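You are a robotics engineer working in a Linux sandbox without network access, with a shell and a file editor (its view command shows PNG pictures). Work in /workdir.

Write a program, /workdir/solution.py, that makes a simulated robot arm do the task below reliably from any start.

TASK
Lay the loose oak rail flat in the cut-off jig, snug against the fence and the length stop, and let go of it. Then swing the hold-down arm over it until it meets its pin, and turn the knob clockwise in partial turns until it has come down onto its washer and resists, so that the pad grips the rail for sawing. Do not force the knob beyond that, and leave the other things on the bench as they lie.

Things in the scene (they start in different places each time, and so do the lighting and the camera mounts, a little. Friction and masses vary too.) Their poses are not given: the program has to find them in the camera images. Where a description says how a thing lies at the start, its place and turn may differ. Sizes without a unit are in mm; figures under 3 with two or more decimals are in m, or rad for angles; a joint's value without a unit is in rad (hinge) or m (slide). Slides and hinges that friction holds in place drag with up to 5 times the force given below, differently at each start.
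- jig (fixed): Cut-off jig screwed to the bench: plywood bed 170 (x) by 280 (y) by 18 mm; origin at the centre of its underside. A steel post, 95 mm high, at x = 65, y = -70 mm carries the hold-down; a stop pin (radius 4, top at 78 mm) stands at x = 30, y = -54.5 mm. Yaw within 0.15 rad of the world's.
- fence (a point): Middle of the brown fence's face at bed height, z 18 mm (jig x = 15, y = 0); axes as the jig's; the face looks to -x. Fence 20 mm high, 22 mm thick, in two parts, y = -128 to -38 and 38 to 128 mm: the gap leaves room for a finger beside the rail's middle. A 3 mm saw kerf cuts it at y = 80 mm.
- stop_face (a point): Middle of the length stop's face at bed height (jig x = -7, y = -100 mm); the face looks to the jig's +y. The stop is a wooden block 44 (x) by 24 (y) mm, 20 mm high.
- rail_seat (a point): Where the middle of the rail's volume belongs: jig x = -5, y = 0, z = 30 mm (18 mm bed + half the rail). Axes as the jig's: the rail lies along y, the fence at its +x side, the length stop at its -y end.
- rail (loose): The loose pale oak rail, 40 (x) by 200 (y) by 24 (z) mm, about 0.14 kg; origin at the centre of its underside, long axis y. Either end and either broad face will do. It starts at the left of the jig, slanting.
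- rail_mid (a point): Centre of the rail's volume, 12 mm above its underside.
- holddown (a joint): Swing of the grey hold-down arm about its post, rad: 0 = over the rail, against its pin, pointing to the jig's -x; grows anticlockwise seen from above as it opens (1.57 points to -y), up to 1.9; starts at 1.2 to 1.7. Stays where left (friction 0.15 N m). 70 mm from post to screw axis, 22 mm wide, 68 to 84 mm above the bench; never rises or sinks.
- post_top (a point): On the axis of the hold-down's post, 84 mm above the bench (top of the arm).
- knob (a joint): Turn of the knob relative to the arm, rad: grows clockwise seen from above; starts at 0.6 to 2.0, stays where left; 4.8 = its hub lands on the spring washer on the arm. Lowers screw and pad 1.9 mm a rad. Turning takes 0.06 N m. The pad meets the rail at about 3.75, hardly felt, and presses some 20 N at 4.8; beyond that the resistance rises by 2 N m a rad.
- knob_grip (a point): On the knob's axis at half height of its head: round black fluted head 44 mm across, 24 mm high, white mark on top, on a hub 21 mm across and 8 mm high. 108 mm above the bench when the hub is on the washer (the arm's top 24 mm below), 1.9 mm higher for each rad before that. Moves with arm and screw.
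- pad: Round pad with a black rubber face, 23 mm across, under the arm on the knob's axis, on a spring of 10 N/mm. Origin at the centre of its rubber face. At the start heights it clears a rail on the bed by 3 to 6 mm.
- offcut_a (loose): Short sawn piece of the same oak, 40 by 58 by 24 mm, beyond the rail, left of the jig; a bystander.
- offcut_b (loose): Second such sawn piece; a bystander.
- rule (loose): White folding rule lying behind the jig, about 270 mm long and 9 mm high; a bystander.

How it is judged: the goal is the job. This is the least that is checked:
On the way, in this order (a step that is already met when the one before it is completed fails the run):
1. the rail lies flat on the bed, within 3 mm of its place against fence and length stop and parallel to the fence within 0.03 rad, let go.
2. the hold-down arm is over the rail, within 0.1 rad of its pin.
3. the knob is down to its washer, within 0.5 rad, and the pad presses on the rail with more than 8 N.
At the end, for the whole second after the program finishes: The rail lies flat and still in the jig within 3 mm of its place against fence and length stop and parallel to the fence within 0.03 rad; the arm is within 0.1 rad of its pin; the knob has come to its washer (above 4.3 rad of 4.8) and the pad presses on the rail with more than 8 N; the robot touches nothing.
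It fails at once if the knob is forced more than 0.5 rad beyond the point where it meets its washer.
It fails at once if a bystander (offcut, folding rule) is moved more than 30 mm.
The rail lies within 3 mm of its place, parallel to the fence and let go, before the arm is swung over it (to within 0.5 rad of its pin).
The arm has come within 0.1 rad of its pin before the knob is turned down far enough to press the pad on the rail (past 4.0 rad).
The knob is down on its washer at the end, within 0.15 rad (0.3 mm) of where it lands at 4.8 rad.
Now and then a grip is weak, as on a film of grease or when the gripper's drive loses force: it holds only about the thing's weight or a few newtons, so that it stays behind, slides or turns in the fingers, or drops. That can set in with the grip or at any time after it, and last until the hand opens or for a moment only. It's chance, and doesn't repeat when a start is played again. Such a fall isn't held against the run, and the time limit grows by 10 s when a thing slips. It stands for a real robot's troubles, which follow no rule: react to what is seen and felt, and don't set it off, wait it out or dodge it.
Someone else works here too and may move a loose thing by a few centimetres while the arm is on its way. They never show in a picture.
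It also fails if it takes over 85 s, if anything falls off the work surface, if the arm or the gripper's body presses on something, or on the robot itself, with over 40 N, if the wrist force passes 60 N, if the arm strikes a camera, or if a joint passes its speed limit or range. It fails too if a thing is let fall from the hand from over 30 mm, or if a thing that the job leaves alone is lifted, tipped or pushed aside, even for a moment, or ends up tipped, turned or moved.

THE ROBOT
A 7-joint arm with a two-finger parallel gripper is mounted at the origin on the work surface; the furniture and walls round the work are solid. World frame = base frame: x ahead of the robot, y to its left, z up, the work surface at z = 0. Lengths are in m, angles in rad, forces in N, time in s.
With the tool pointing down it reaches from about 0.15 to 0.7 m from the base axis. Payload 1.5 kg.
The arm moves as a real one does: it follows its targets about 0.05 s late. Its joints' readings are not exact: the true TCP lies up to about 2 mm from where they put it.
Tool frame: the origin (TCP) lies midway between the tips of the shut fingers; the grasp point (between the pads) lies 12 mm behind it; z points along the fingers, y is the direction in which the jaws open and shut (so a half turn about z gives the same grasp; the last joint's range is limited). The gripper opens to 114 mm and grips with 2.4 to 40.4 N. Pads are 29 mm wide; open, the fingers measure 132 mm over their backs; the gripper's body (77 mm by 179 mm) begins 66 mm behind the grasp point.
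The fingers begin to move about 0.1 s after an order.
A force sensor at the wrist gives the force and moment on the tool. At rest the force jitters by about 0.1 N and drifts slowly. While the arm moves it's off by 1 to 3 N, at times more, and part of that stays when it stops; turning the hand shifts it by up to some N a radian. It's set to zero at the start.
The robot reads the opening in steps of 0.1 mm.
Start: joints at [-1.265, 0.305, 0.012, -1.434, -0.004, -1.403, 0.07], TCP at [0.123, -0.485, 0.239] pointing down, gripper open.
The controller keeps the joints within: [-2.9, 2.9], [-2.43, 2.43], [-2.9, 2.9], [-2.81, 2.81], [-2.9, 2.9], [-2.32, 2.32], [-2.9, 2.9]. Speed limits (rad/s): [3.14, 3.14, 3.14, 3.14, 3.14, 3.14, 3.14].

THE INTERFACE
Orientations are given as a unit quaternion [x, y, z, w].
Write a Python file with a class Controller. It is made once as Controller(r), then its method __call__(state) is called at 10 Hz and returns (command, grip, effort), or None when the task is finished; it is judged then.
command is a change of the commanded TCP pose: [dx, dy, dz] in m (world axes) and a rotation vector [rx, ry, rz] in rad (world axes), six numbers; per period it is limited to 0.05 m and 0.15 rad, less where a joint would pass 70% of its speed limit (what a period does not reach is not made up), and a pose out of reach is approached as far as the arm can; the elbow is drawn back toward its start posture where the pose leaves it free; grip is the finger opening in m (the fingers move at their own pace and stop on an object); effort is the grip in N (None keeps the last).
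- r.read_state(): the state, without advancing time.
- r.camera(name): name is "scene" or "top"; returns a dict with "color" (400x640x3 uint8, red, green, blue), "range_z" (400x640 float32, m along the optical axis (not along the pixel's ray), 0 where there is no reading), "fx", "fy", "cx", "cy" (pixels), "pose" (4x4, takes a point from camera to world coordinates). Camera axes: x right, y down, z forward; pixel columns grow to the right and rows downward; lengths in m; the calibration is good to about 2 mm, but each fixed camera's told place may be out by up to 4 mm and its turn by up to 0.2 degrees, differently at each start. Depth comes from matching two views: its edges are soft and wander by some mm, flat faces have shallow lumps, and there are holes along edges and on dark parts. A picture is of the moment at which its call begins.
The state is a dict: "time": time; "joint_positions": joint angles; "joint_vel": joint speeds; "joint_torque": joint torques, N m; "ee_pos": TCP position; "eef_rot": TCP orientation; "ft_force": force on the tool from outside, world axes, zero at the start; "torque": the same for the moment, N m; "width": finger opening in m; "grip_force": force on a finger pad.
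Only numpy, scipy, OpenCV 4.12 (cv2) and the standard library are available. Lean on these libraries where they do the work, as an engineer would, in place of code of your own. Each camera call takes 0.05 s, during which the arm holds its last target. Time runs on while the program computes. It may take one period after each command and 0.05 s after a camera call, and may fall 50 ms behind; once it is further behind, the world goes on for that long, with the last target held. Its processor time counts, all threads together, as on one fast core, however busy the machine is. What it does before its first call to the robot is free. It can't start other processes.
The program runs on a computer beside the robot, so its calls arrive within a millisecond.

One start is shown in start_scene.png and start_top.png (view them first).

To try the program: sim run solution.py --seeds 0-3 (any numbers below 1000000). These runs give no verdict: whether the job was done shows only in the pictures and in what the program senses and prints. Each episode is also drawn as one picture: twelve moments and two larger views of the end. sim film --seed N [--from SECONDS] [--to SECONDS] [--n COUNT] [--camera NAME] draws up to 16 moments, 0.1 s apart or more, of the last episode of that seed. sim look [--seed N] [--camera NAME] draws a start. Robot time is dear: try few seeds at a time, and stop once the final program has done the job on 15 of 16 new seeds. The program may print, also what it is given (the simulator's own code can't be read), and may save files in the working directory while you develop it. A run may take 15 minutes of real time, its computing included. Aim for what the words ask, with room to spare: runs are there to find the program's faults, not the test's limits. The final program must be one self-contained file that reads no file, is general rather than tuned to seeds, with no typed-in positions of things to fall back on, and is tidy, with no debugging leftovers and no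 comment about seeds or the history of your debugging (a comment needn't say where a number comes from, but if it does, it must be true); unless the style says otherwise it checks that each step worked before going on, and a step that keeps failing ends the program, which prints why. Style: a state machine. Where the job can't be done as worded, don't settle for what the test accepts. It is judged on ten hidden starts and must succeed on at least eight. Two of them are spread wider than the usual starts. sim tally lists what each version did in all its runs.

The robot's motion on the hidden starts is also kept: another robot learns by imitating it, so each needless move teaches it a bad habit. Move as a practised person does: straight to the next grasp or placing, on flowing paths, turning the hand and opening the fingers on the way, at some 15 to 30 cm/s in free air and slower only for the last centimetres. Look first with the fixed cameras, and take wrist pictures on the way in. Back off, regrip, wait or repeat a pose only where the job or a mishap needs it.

View /workdir/start_scene.png

View /workdir/start_top.png

```bash
cd /workdir; ls -la; sim --help; nproc; python3 -c "import matplotlib; print(matplotlib.__version__)"
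```

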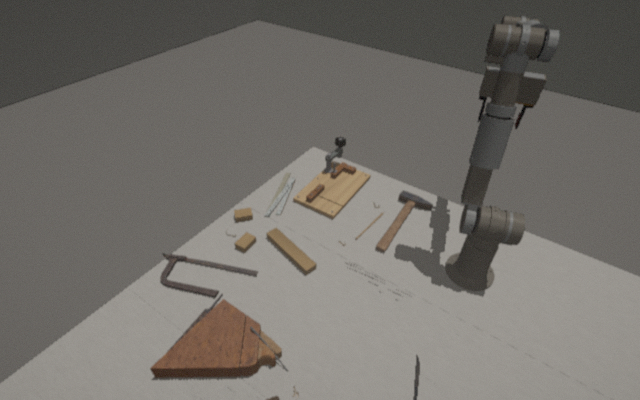

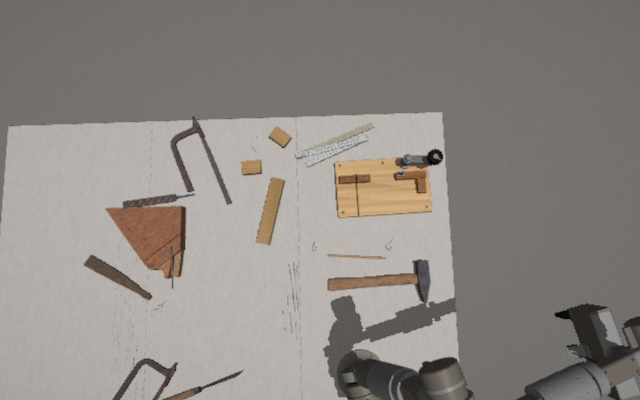

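```text
total 736
drwxr-xr-x  3 agent agent   4096 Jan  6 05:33 .
drwxr-xr-x 23 root  root    4096 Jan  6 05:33 ..
drwxr-xr-x  2 agent agent   4096 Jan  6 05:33 pics
-rw-r--r--  1 agent agent 377109 Jan  1  1970 start_scene.png
-rw-r--r--  1 agent agent 358012 Jan  1  1970 start_top.png
usage: sim [-h] {run,look,film,tally} ...

positional arguments:
  {run,look,film,tally}

options:
  -h, --help            show this help message and exit
4
Traceback (most recent call last):
  File "<string>", line 1, in <module>
    import matplotlib; print(matplotlib.__version__)
    ^^^^^^^^^^^^^^^^^
ModuleNotFoundError: No module named 'matplotlib'
```

```bash
cd /workdir; for c in run look film tally; do sim $c --help; done; mkdir -p data
cat > probe.py <<'E'
import pickle, time, numpy as np
class Controller:
    def __init__(s, r):
        d={'state':r.read_state()}
        for n in ('top','scene'):
            d[n]=r.camera(n)
        d['top2']=r.camera('top')
        d['scene2']=r.camera('scene')
        name='/workdir/data/p_%d.pkl'%(time.time()*1000)
        pickle.dump(d,open(name,'wb'))
        print(name,d['state'])
        for n in ('top','scene'): print({k:v for k,v in d[n].items() if k not in('color','range_z')})
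    def __call__(s,st): return None
E
sim run probe.py --seeds 0-5; ls data pics
```

```text
usage: sim run [-h] [--seeds SEEDS] [--film] program

positional arguments:
  program

options:
  -h, --help     show this help message and exit
  --seeds SEEDS
  --film
usage: sim look [-h] [--seed SEED] [--camera CAMERA]

options:
  -h, --help       show this help message and exit
  --seed SEED
  --camera CAMERA
usage: sim film [-h] [--seed SEED] [--from START] [--to STOP] [--n N]
                [--camera CAMERA]

options:
  -h, --help       show this help message and exit
  --seed SEED
  --from START
  --to STOP
  --n N
  --camera CAMERA
usage: sim tally [-h] [program]

positional arguments:
  program

options:
  -h, --help  show this help message and exit
seed 0: ran (1.5 s)
  peaks (forces smoothed over 0.04 s; joint_speed as a share of its limit): {'wrist_N': 0.01, 'joint_speed': 0.0}
  printed:
    /workdir/data/p_1799213656548.pkl {'time': 0.0, 'joint_positions': array([-1.26409515e+00,  3.04905060e-01,  1.45669143e-02, -1.43392736e+00,
           -3.27049625e-04, -1.40002909e+00,  6.88505123e-02]), 'joint_vel': array([-0.00094788, -0.0008395 , -0.00075288,  0.00075361, -0.001655  ,
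            0.0009517 , -0.00058231]), 'joint_torque': array([-7.71497486e-02, -2.00119201e+01, -5.12175593e-01,  1.05791643e+01,
           -4.08472547e-01,  8.92554393e-07,  2.51182255e-02]), 'ee_pos': array([ 0.12571617, -0.48490321,  0.23829156]), 'eef_rot': array([ 0.79029587, -0.61272052,  0.00227477, -0.0009131 ]), 'ft_force': array([0., 0., 0.]), 'torque': array([-0.00402182, -0.00260146, -0.00604945]), 'grip_force': 0.0, 'width': 0.11424}
    {'fx': 465.06495640001486, 'fy': 465.06495640001486, 'cx': 320.9022291508633, 'cy': 190.84943129292293, 'pose': array([[ 0.00405345, -0.98968903,  0.14317542,  0.33535059],
           [-0.99998931, -0.00433021, -0.00162151,  0.1104859 ],
           [ 0.00222477, -0.14316731, -0.989696  ,  1.39548401],
           [ 0.        ,  0.        ,  0.        ,  1.        ]])}
    {'fx': 380.2696100861185, 'fy': 380.2696100861185, 'cx': 315.58585038062, 'cy': 198.8276064988734, 'pose': array([[-0.84384808, -0.34242822,  0.41311419, -0.01331254],
           [-0.5362251 ,  0.56623852, -0.62596851,  0.84372861],
           [-0.01957189, -0.74974452, -0.66143789,  0.89924068],
           [ 0.        ,  0.        ,  0.        ,  1.        ]])}
seed 1: ran (1.5 s)
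  peaks (forces smoothed over 0.04 s; joint_speed as a share of its limit): {'wrist_N': 0.01, 'joint_speed': 0.0}
  printed:
    /workdir/data/p_1799213656431.pkl {'time': 0.0, 'joint_positions': array([-1.26409216e+00,  3.04907802e-01,  1.45627421e-02, -1.43393034e+00,
           -3.26204510e-04, -1.40002118e+00,  6.88445990e-02]), 'joint_vel': array([-7.70693528e-04, -3.89517321e-04,  1.55880974e-03,  1.80181066e-03,
           -1.50290241e-03,  3.19865461e-05, -2.35179596e-04]), 'joint_torque': array([-7.41520036e-02, -1.99896140e+01, -5.01452252e-01,  1.06057172e+01,
           -3.88602584e-01,  8.56798605e-03,  2.47689725e-02]), 'ee_pos': array([ 0.12571639, -0.48490443,  0.23828918]), 'eef_rot': array([ 0.79029733, -0.61271863,  0.00227557, -0.00091233]), 'ft_force': array([0., 0., 0.]), 'torque': array([ 0.00596966, -0.0136583 ,  0.00404095]), 'grip_force': 0.0, 'width': 0.11424}
    {'fx': 465.06495640001486, 'fy': 465.06495640001486, 'cx': 320.9022291508633, 'cy': 190.84943129292293, 'pose': array([[-0.01926138, -0.99275467,  0.11860505,  0.33760037],
           [-0.99979842,  0.0184527 , -0.00791282,  0.09904034],
           [ 0.00566691, -0.11873356, -0.99290998,  1.39258824],
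           [ 0.        ,  0.        ,  0.        ,  1.        ]])}
    {'fx': 380.2696100861185, 'fy': 380.2696100861185, 'cx': 315.58585038062, 'cy': 198.8276064988734, 'pose': array([[-0.81799146, -0.37910417,  0.43263148,  0.00199333],
           [-0.57521807,  0.54400017, -0.61089114,  0.86152925],
           [-0.00376022, -0.74856118, -0.66305506,  0.90382524],
           [ 0.        ,  0.        ,  0.        ,  1.        ]])}
seed 2: ran (1.5 s)
  peaks (forces smoothed over 0.04 s; joint_speed as a share of its limit): {'wrist_N': 0.01, 'joint_speed': 0.0}
  printed:
    /workdir/data/p_1799213656592.pkl {'time': 0.0, 'joint_positions': array([-1.26408813e+00,  3.04907904e-01,  1.45646662e-02, -1.43392764e+00,
           -3.29459394e-04, -1.40001878e+00,  6.88465928e-02]), 'joint_vel': array([ 1.01909383e-03,  9.39192950e-05,  9.76715315e-04, -1.29729586e-04,
           -1.65247760e-03, -5.86256980e-04, -6.09721998e-04]), 'joint_torque': array([-7.75521586e-02, -2.00100885e+01, -5.34790437e-01,  1.05789210e+01,
           -4.02361562e-01,  1.51477375e-03,  9.90684564e-04]), 'ee_pos': array([ 0.12571884, -0.48490585,  0.23829018]), 'eef_rot': array([ 0.79029868, -0.61271689,  0.00227691, -0.00090985]), 'ft_force': array([0., 0., 0.]), 'torque': array([ 0.00150344,  0.00784353, -0.00427188]), 'grip_force': 0.0, 'width': 0.11424}
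    {'fx': 465.06495640001486, 'fy': 465.06495640001486, 'cx': 320.9022291508633, 'cy': 190.84943129292293, 'pose': array([[-0.02888257, -0.98997181,  0.13828095,  0.32211901],
           [-0.99956251,  0.02948604,  0.00231711,  0.09247224],
           [-0.00637124, -0.13815353, -0.99039033,  1.41922272],
           [ 0.        ,  0.        ,  0.        ,  1.        ]])}
    {'fx': 380.2696100861185, 'fy': 380.2696100861185, 'cx': 315.58585038062, 'cy': 198.8276064988734, 'pose': array([[-0.82345653, -0.37825093,  0.42290139, -0.0173366 ],
           [-0.56737646,  0.54657738, -0.6159035 ,  0.84181718],
           [ 0.00181774, -0.74711405, -0.66469338,  0.90981578],
           [ 0.        ,  0.        ,  0.        ,  1.        ]])}
seed 3: ran (1.5 s)
  peaks (forces smoothed over 0.04 s; joint_speed as a share of its limit): {'wrist_N': 0.01, 'joint_speed': 0.0}
  printed:
    /workdir/data/p_1799213656490.pkl {'time': 0.0, 'joint_positions': array([-1.26409104e+00,  3.04907366e-01,  1.45616781e-02, -1.43392798e+00,
           -3.22178017e-04, -1.40002275e+00,  6.88475362e-02]), 'joint_vel': array([ 3.86625434e-04,  3.33054284e-04,  1.14783885e-05,  1.52382382e-04,
           -2.23950163e-03, -1.62496760e-03, -7.67731431e-04]), 'joint_torque': array([-5.49056838e-02, -2.00005630e+01, -5.23144684e-01,  1.05585499e+01,
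           -4.02941479e-01,  1.44617763e-02,  2.94243446e-02]), 'ee_pos': array([ 0.12571775, -0.4849043 ,  0.23829016]), 'eef_rot': array([ 0.79029625, -0.61272001,  0.00227708, -0.00091351]), 'ft_force': array([0., 0., 0.]), 'torque': array([-0.00397307, -0.00552328, -0.00844606]), 'grip_force': 0.0, 'width': 0.11424}
    {'fx': 465.06495640001486, 'fy': 465.06495640001486, 'cx': 320.9022291508633, 'cy': 190.84943129292293, 'pose': array([[-0.01249863, -0.99195095,  0.12600438,  0.33760204],
           [-0.99990746,  0.0130757 ,  0.00375362,  0.09192161],
           [-0.00537101, -0.1259458 , -0.99202258,  1.41456154],
           [ 0.        ,  0.        ,  0.        ,  1.        ]])}
    {'fx': 380.2696100861185, 'fy': 380.2696100861185, 'cx': 315.58585038062, 'cy': 198.8276064988734, 'pose': array([[-0.81366499, -0.39642781,  0.42519911, -0.00843439],
           [-0.58108154,  0.53306367, -0.6149694 ,  0.85304163],
           [ 0.01713278, -0.74745442, -0.66409213,  0.913935  ],
           [ 0.        ,  0.        ,  0.        ,  1.        ]])}
seed 4: ran (1.5 s)
  peaks (forces smoothed over 0.04 s; joint_speed as a share of its limit): {'wrist_N': 0.01, 'joint_speed': 0.0}
  printed:
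    /workdir/data/p_1799213662229.pkl {'time': 0.0, 'joint_positions': array([-1.26409146e+00,  3.04907928e-01,  1.45638214e-02, -1.43392558e+00,
           -3.25580446e-04, -1.40002296e+00,  6.88410440e-02]), 'joint_vel': array([-8.65427236e-05, -8.75750338e-04, -3.05669039e-04,  1.03936757e-03,
           -1.77479412e-03, -1.13044509e-03, -7.70872998e-04]), 'joint_torque': array([-6.95472382e-02, -2.00281409e+01, -5.31296046e-01,  1.05830117e+01,
           -4.13088786e-01,  3.08802604e-02, -4.41295798e-03]), 'ee_pos': array([ 0.12571781, -0.4849054 ,  0.23829082]), 'eef_rot': array([ 0.79029891, -0.61271658,  0.00227702, -0.00091192]), 'ft_force': array([0., 0., 0.]), 'torque': array([ 0.01568785, -0.01126767,  0.01684695]), 'grip_force': 0.0, 'width': 0.11424}
    {'fx': 465.06495640001486, 'fy': 465.06495640001486, 'cx': 320.9022291508633, 'cy': 190.84943129292293, 'pose': array([[-0.03138269, -0.98893558,  0.1449881 ,  0.33938031],
           [-0.99949717,  0.03039267, -0.00903877,  0.09753744],
           [ 0.00453219, -0.14519886, -0.98939211,  1.39006011],
           [ 0.        ,  0.        ,  0.        ,  1.        ]])}
    {'fx': 380.2696100861185, 'fy': 380.2696100861185, 'cx': 315.58585038062, 'cy': 198.8276064988734, 'pose': array([[-0.82489306, -0.38065591,  0.41791448, -0.00173253],
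           [-0.56526109,  0.54812138, -0.61647616,  0.86445748],
           [ 0.00559743, -0.7447577 , -0.6673115 ,  0.92369071],
           [ 0.        ,  0.        ,  0.        ,  1.        ]])}
seed 5: ran (1.5 s)
  peaks (forces smoothed over 0.04 s; joint_speed as a share of its limit): {'wrist_N': 0.01, 'joint_speed': 0.0}
  printed:
    /workdir/data/p_1799213662245.pkl {'time': 0.0, 'joint_positions': array([-1.26409081e+00,  3.04904755e-01,  1.45630435e-02, -1.43393254e+00,
           -3.25012127e-04, -1.40002671e+00,  6.88401379e-02]), 'joint_vel': array([-0.00033052, -0.00141174,  0.00061905,  0.00073472, -0.00170542,
           -0.00241591, -0.00147338]), 'joint_torque': array([-6.02434325e-02, -2.00335586e+01, -5.10852180e-01,  1.05482826e+01,
           -4.17113970e-01, -4.02490245e-03,  3.42209953e-02]), 'ee_pos': array([ 0.12571669, -0.48490153,  0.23828984]), 'eef_rot': array([ 0.79029915, -0.61271629,  0.00227396, -0.00091414]), 'ft_force': array([0., 0., 0.]), 'torque': array([-0.0013258 ,  0.00354876,  0.00568869]), 'grip_force': 0.0, 'width': 0.11424}
    {'fx': 465.06495640001486, 'fy': 465.06495640001486, 'cx': 320.9022291508633, 'cy': 190.84943129292293, 'pose': array([[-1.83800526e-02, -9.88483173e-01,  1.50210486e-01,
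             3.13171102e-01],
           [-9.99830373e-01,  1.79936655e-02, -3.93114525e-03,
             9.80843413e-02],
           [ 1.18303369e-03, -1.50257260e-01, -9.88646224e-01,
             1.41948069e+00],
           [ 0.00000000e+00,  0.00000000e+00,  0.00000000e+00,
             1.00000000e+00]])}
    {'fx': 380.2696100861185, 'fy': 380.2696100861185, 'cx': 315.58585038062, 'cy': 198.8276064988734, 'pose': array([[-0.81974736, -0.36173851,  0.44402648, -0.00736418],
           [-0.57263711,  0.53128421, -0.62435873,  0.87012413],
           [-0.01004966, -0.76608246, -0.64266372,  0.90133973],
           [ 0.        ,  0.        ,  0.        ,  1.        ]])}
6 run
data:
p_1799213656431.pkl
p_1799213656490.pkl
p_1799213656548.pkl
p_1799213656592.pkl
p_1799213662229.pkl
p_1799213662245.pkl

pics:
```

```bash
cd /workdir; cd data; mv p_1799213656548.pkl s0.pkl; mv p_1799213656431.pkl s1.pkl; mv p_1799213656592.pkl s2.pkl; mv p_1799213656490.pkl s3.pkl; mv p_1799213662229.pkl s4.pkl; mv p_1799213662245.pkl s5.pkl; cd ..
cat > viz.py <<'E'
import pickle,cv2,numpy as np,sys
def load(i): return pickle.load(open(f'data/s{i}.pkl','rb'))
def cloud(c):
    z=c['range_z'];v,u=np.indices(z.shape)
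    P=np.stack([(u-c['cx'])/c['fx']*z,(v-c['cy'])/c['fy']*z,z],-1)
    return P@c['pose'][:3,:3].T+c['pose'][:3,3]
if __name__=='__main__':
  rows=[]
  for i in range(6):
    d=load(i);c=d['top']
    rows.append(cv2.resize(c['color'][90:300,200:480,::-1],None,fx=2.5,fy=2.5,interpolation=cv2.INTER_CUBIC))
  cv2.imwrite('pics/a.png',np.vstack([np.hstack(rows[:2]),np.hstack(rows[2:4]),np.hstack(rows[4:])]))
  d=load(0);out=[]
  for n,sl in(('top',np.s_[110:260,240:460]),('scene',np.s_[125:275,200:420])):
    c=d[n];h=cloud(c)[...,2]
    im=cv2.applyColorMap(np.clip((h+.01)/.1*255,0,255).astype(np.uint8),cv2.COLORMAP_TURBO);im[c['range_z']==0]=0
    out.append(np.hstack([cv2.resize(x[sl],None,fx=4,fy=4,interpolation=cv2.INTER_NEAREST) for x in(c['color'][...,::-1],im)]))
  cv2.imwrite('pics/b.png',np.vstack(out))
E
python3 viz.py
```

View /workdir/pics/a.png

View /workdir/pics/b.png

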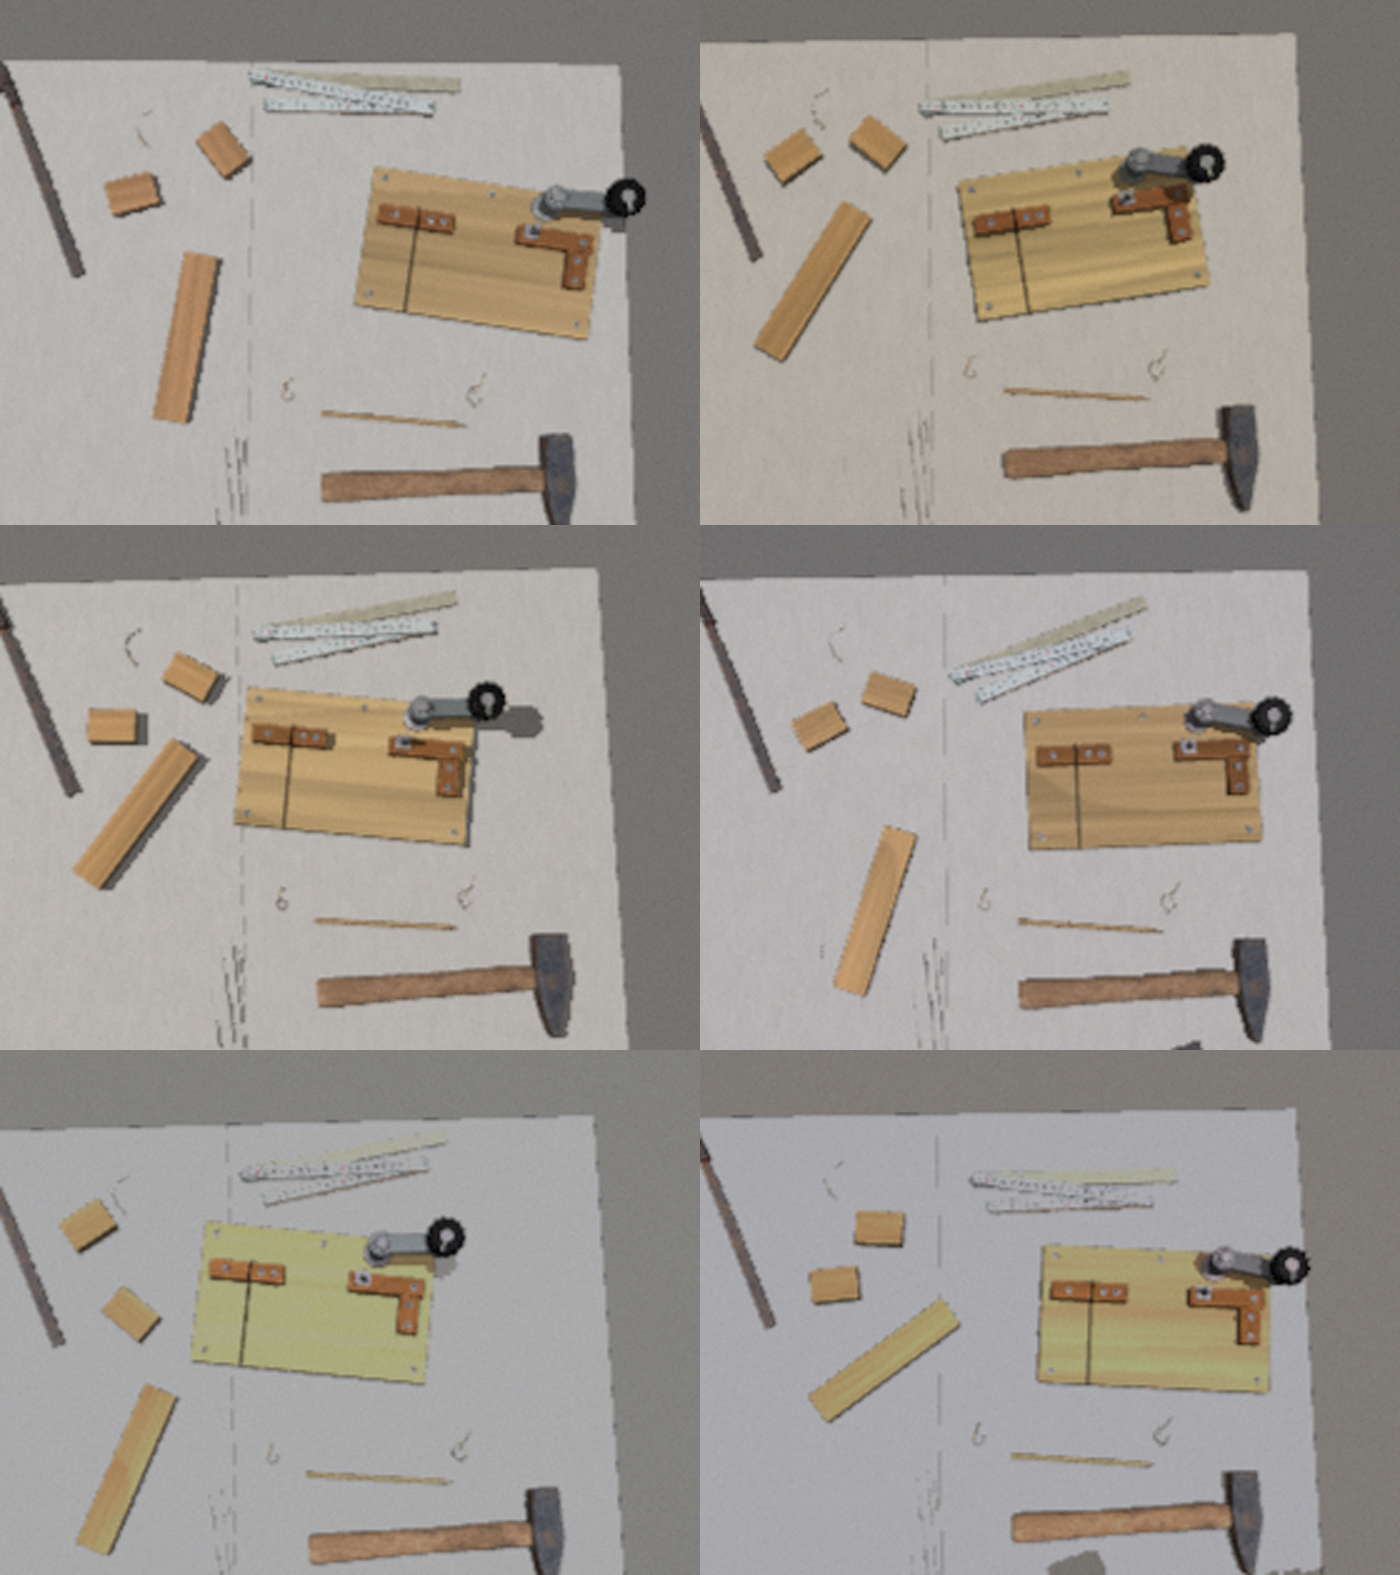

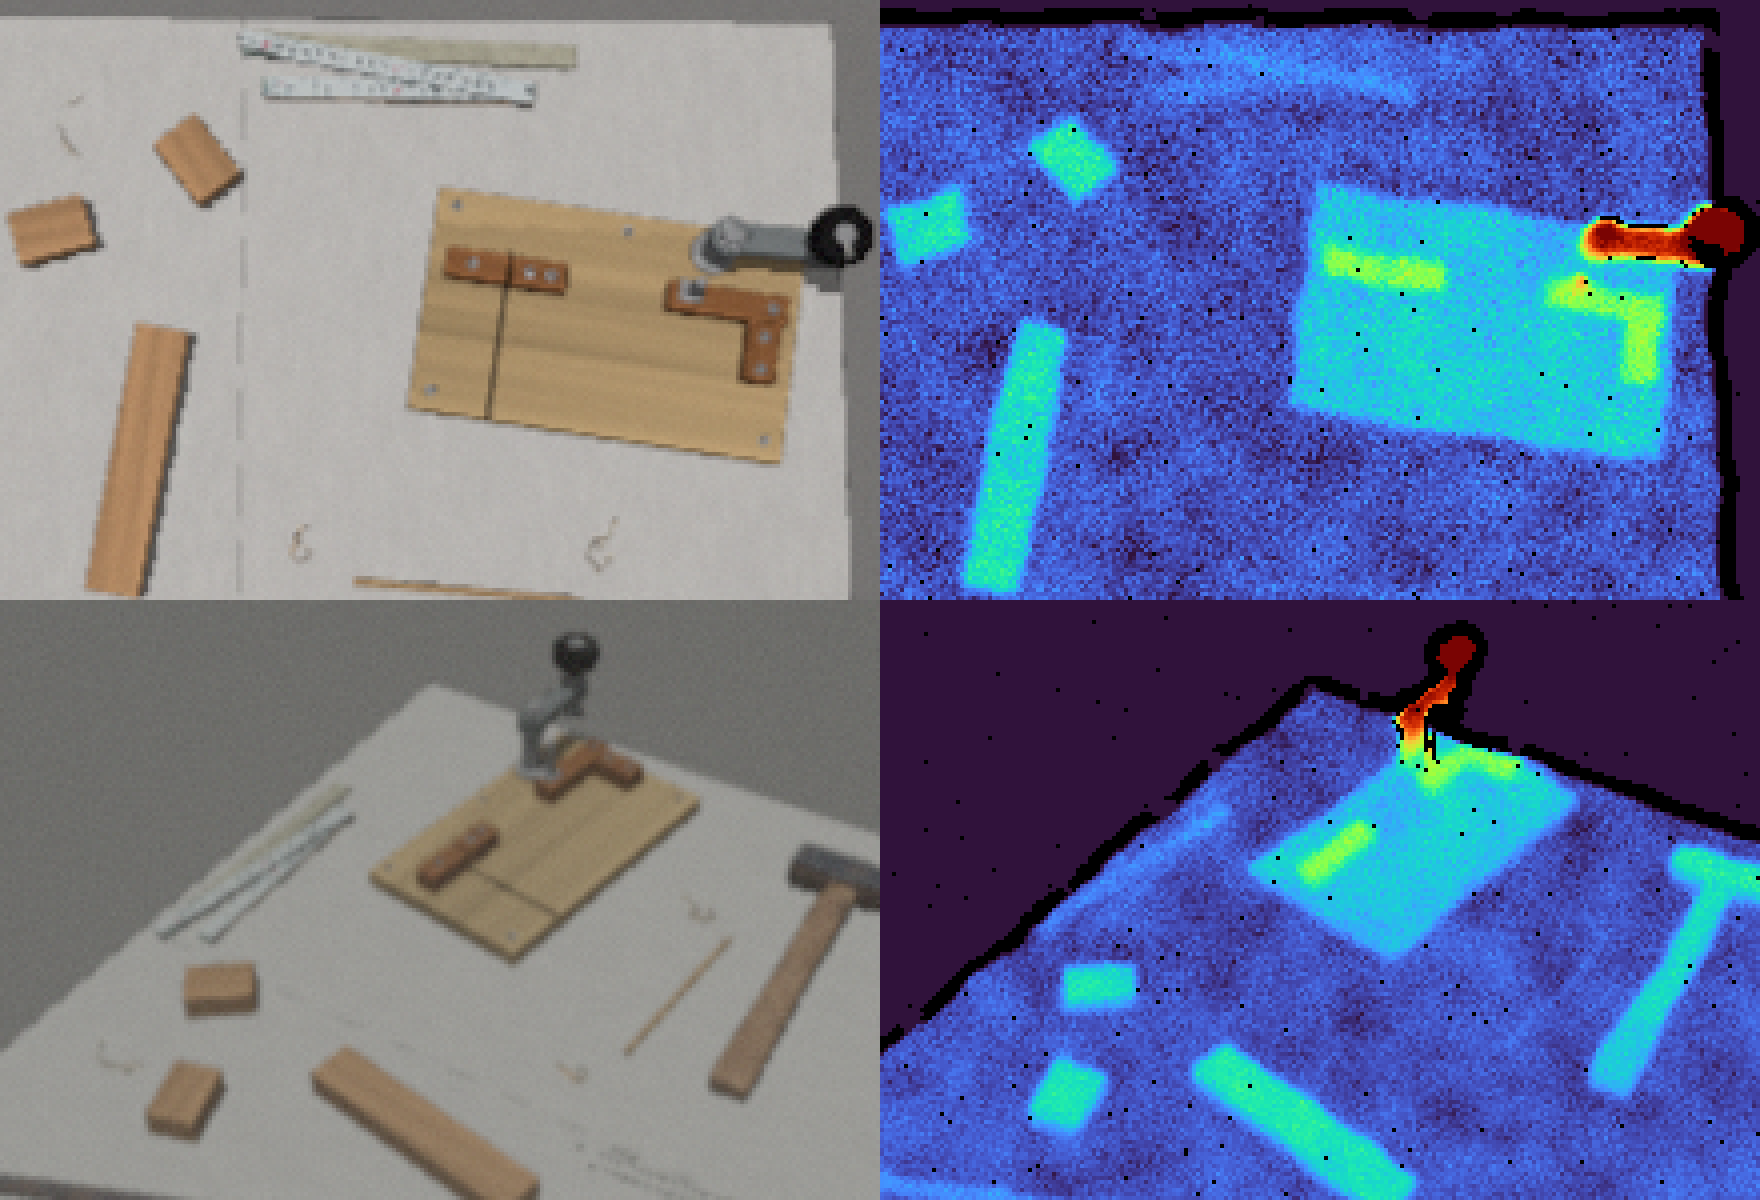

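```bash
cd /workdir; cat > t1.py <<'E'
from viz import *
rows=[]
for i in range(6):
    d=load(i)
    for n in('top','top2','scene','scene2'):
        c=d[n];P=cloud(c)[c['range_z']>0]
        P=P[(abs(P[:,2])<.015)&(P[:,0]>-.1)&(P[:,0]<.8)&(abs(P[:,1]-.2)<.6)]
        A=np.c_[P[:,0]-.4,P[:,1],np.ones(len(P))];m=np.ones(len(P),bool)
        for t in(.008,.006,.005,.005):
            k=np.linalg.lstsq(A[m],P[m,2],rcond=None)[0];e=P[:,2]-A@k;m=abs(e)<t
        print(i,n,np.round(np.degrees(k[:2]),3),round(k[2]*1e3,2),round(e[m].std()*1e3,2),m.sum())
    r=[]
    for n in('top','scene'):
        c=d[n];P=cloud(c);m=(P[...,2]>.11)&(P[...,2]<.14)&(P[...,0]>.35)&(P[...,0]<.75)&(P[...,1]>-.45)&(P[...,1]<.1)&(c['range_z']>0)
        v,u=np.median(np.argwhere(m),0).astype(int);print(np.median(P[m],0))
        r.append(cv2.resize(c['color'][v-14:v+16,u-20:u+10,::-1],None,fx=10,fy=10,interpolation=cv2.INTER_NEAREST))
    rows.append(np.vstack(r))
cv2.imwrite('pics/a.png',np.hstack(rows))
E
python3 t1.py
```

View /workdir/pics/a.png

```text
0 top [0.017 0.016] -0.95 2.5 70702
0 top2 [0.005 0.02 ] -0.96 2.48 70570
0 scene [-0.121  0.189] -1.26 2.0 58270
0 scene2 [-0.111  0.179] -1.19 2.01 58203
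[ 0.58784516 -0.25039803  0.12304895]
[ 0.57100684 -0.24361126  0.12069765]
1 top [-0.064  0.149] 3.21 2.49 72250
1 top2 [-0.043  0.143] 3.33 2.48 72423
1 scene [0.073 0.109] -4.26 2.03 58454
1 scene2 [0.084 0.096] -4.14 2.01 58408
[ 0.58940352 -0.13989222  0.12810542]
[ 0.58871442 -0.13622621  0.1211228 ]
2 top [0.081 0.092] 0.27 2.5 68090
2 top2 [0.073 0.096] 0.35 2.5 67657
2 scene [0.129 0.16 ] -6.44 2.05 56776
2 scene2 [0.116 0.167] -6.52 2.04 56790
[ 0.58335879 -0.1105783   0.1254929 ]
[ 0.576617   -0.10764995  0.11488074]
3 top [-0.046 -0.131] 4.24 2.51 69457
3 top2 [-0.061 -0.149] 4.18 2.5 69788
3 scene [ 0.153 -0.185] 4.7 2.03 58275
3 scene2 [ 0.125 -0.184] 4.73 2.03 58188
[ 0.56759322 -0.20450035  0.12775409]
[ 0.56212459 -0.19377004  0.12686904]
4 top [-0.081  0.013] -1.55 2.47 70080
4 top2 [-0.107  0.011] -1.58 2.47 70002
4 scene [-0.067 -0.056] 1.78 2.05 56642
4 scene2 [-0.053 -0.053] 1.79 2.06 56379
[ 0.59408458 -0.0705348   0.11958385]
[ 0.5973156  -0.06657948  0.12093844]
5 top [-0.042  0.004] 2.41 2.5 67445
5 top2 [-0.045 -0.009] 2.45 2.5 67804
5 scene [ 0.011 -0.082] 2.1 2.02 57015
5 scene2 [ 0.022 -0.093] 2.1 2.02 57057
[ 0.54791014 -0.23265316  0.12766848]
[ 0.55175393 -0.22370479  0.12091176]
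```

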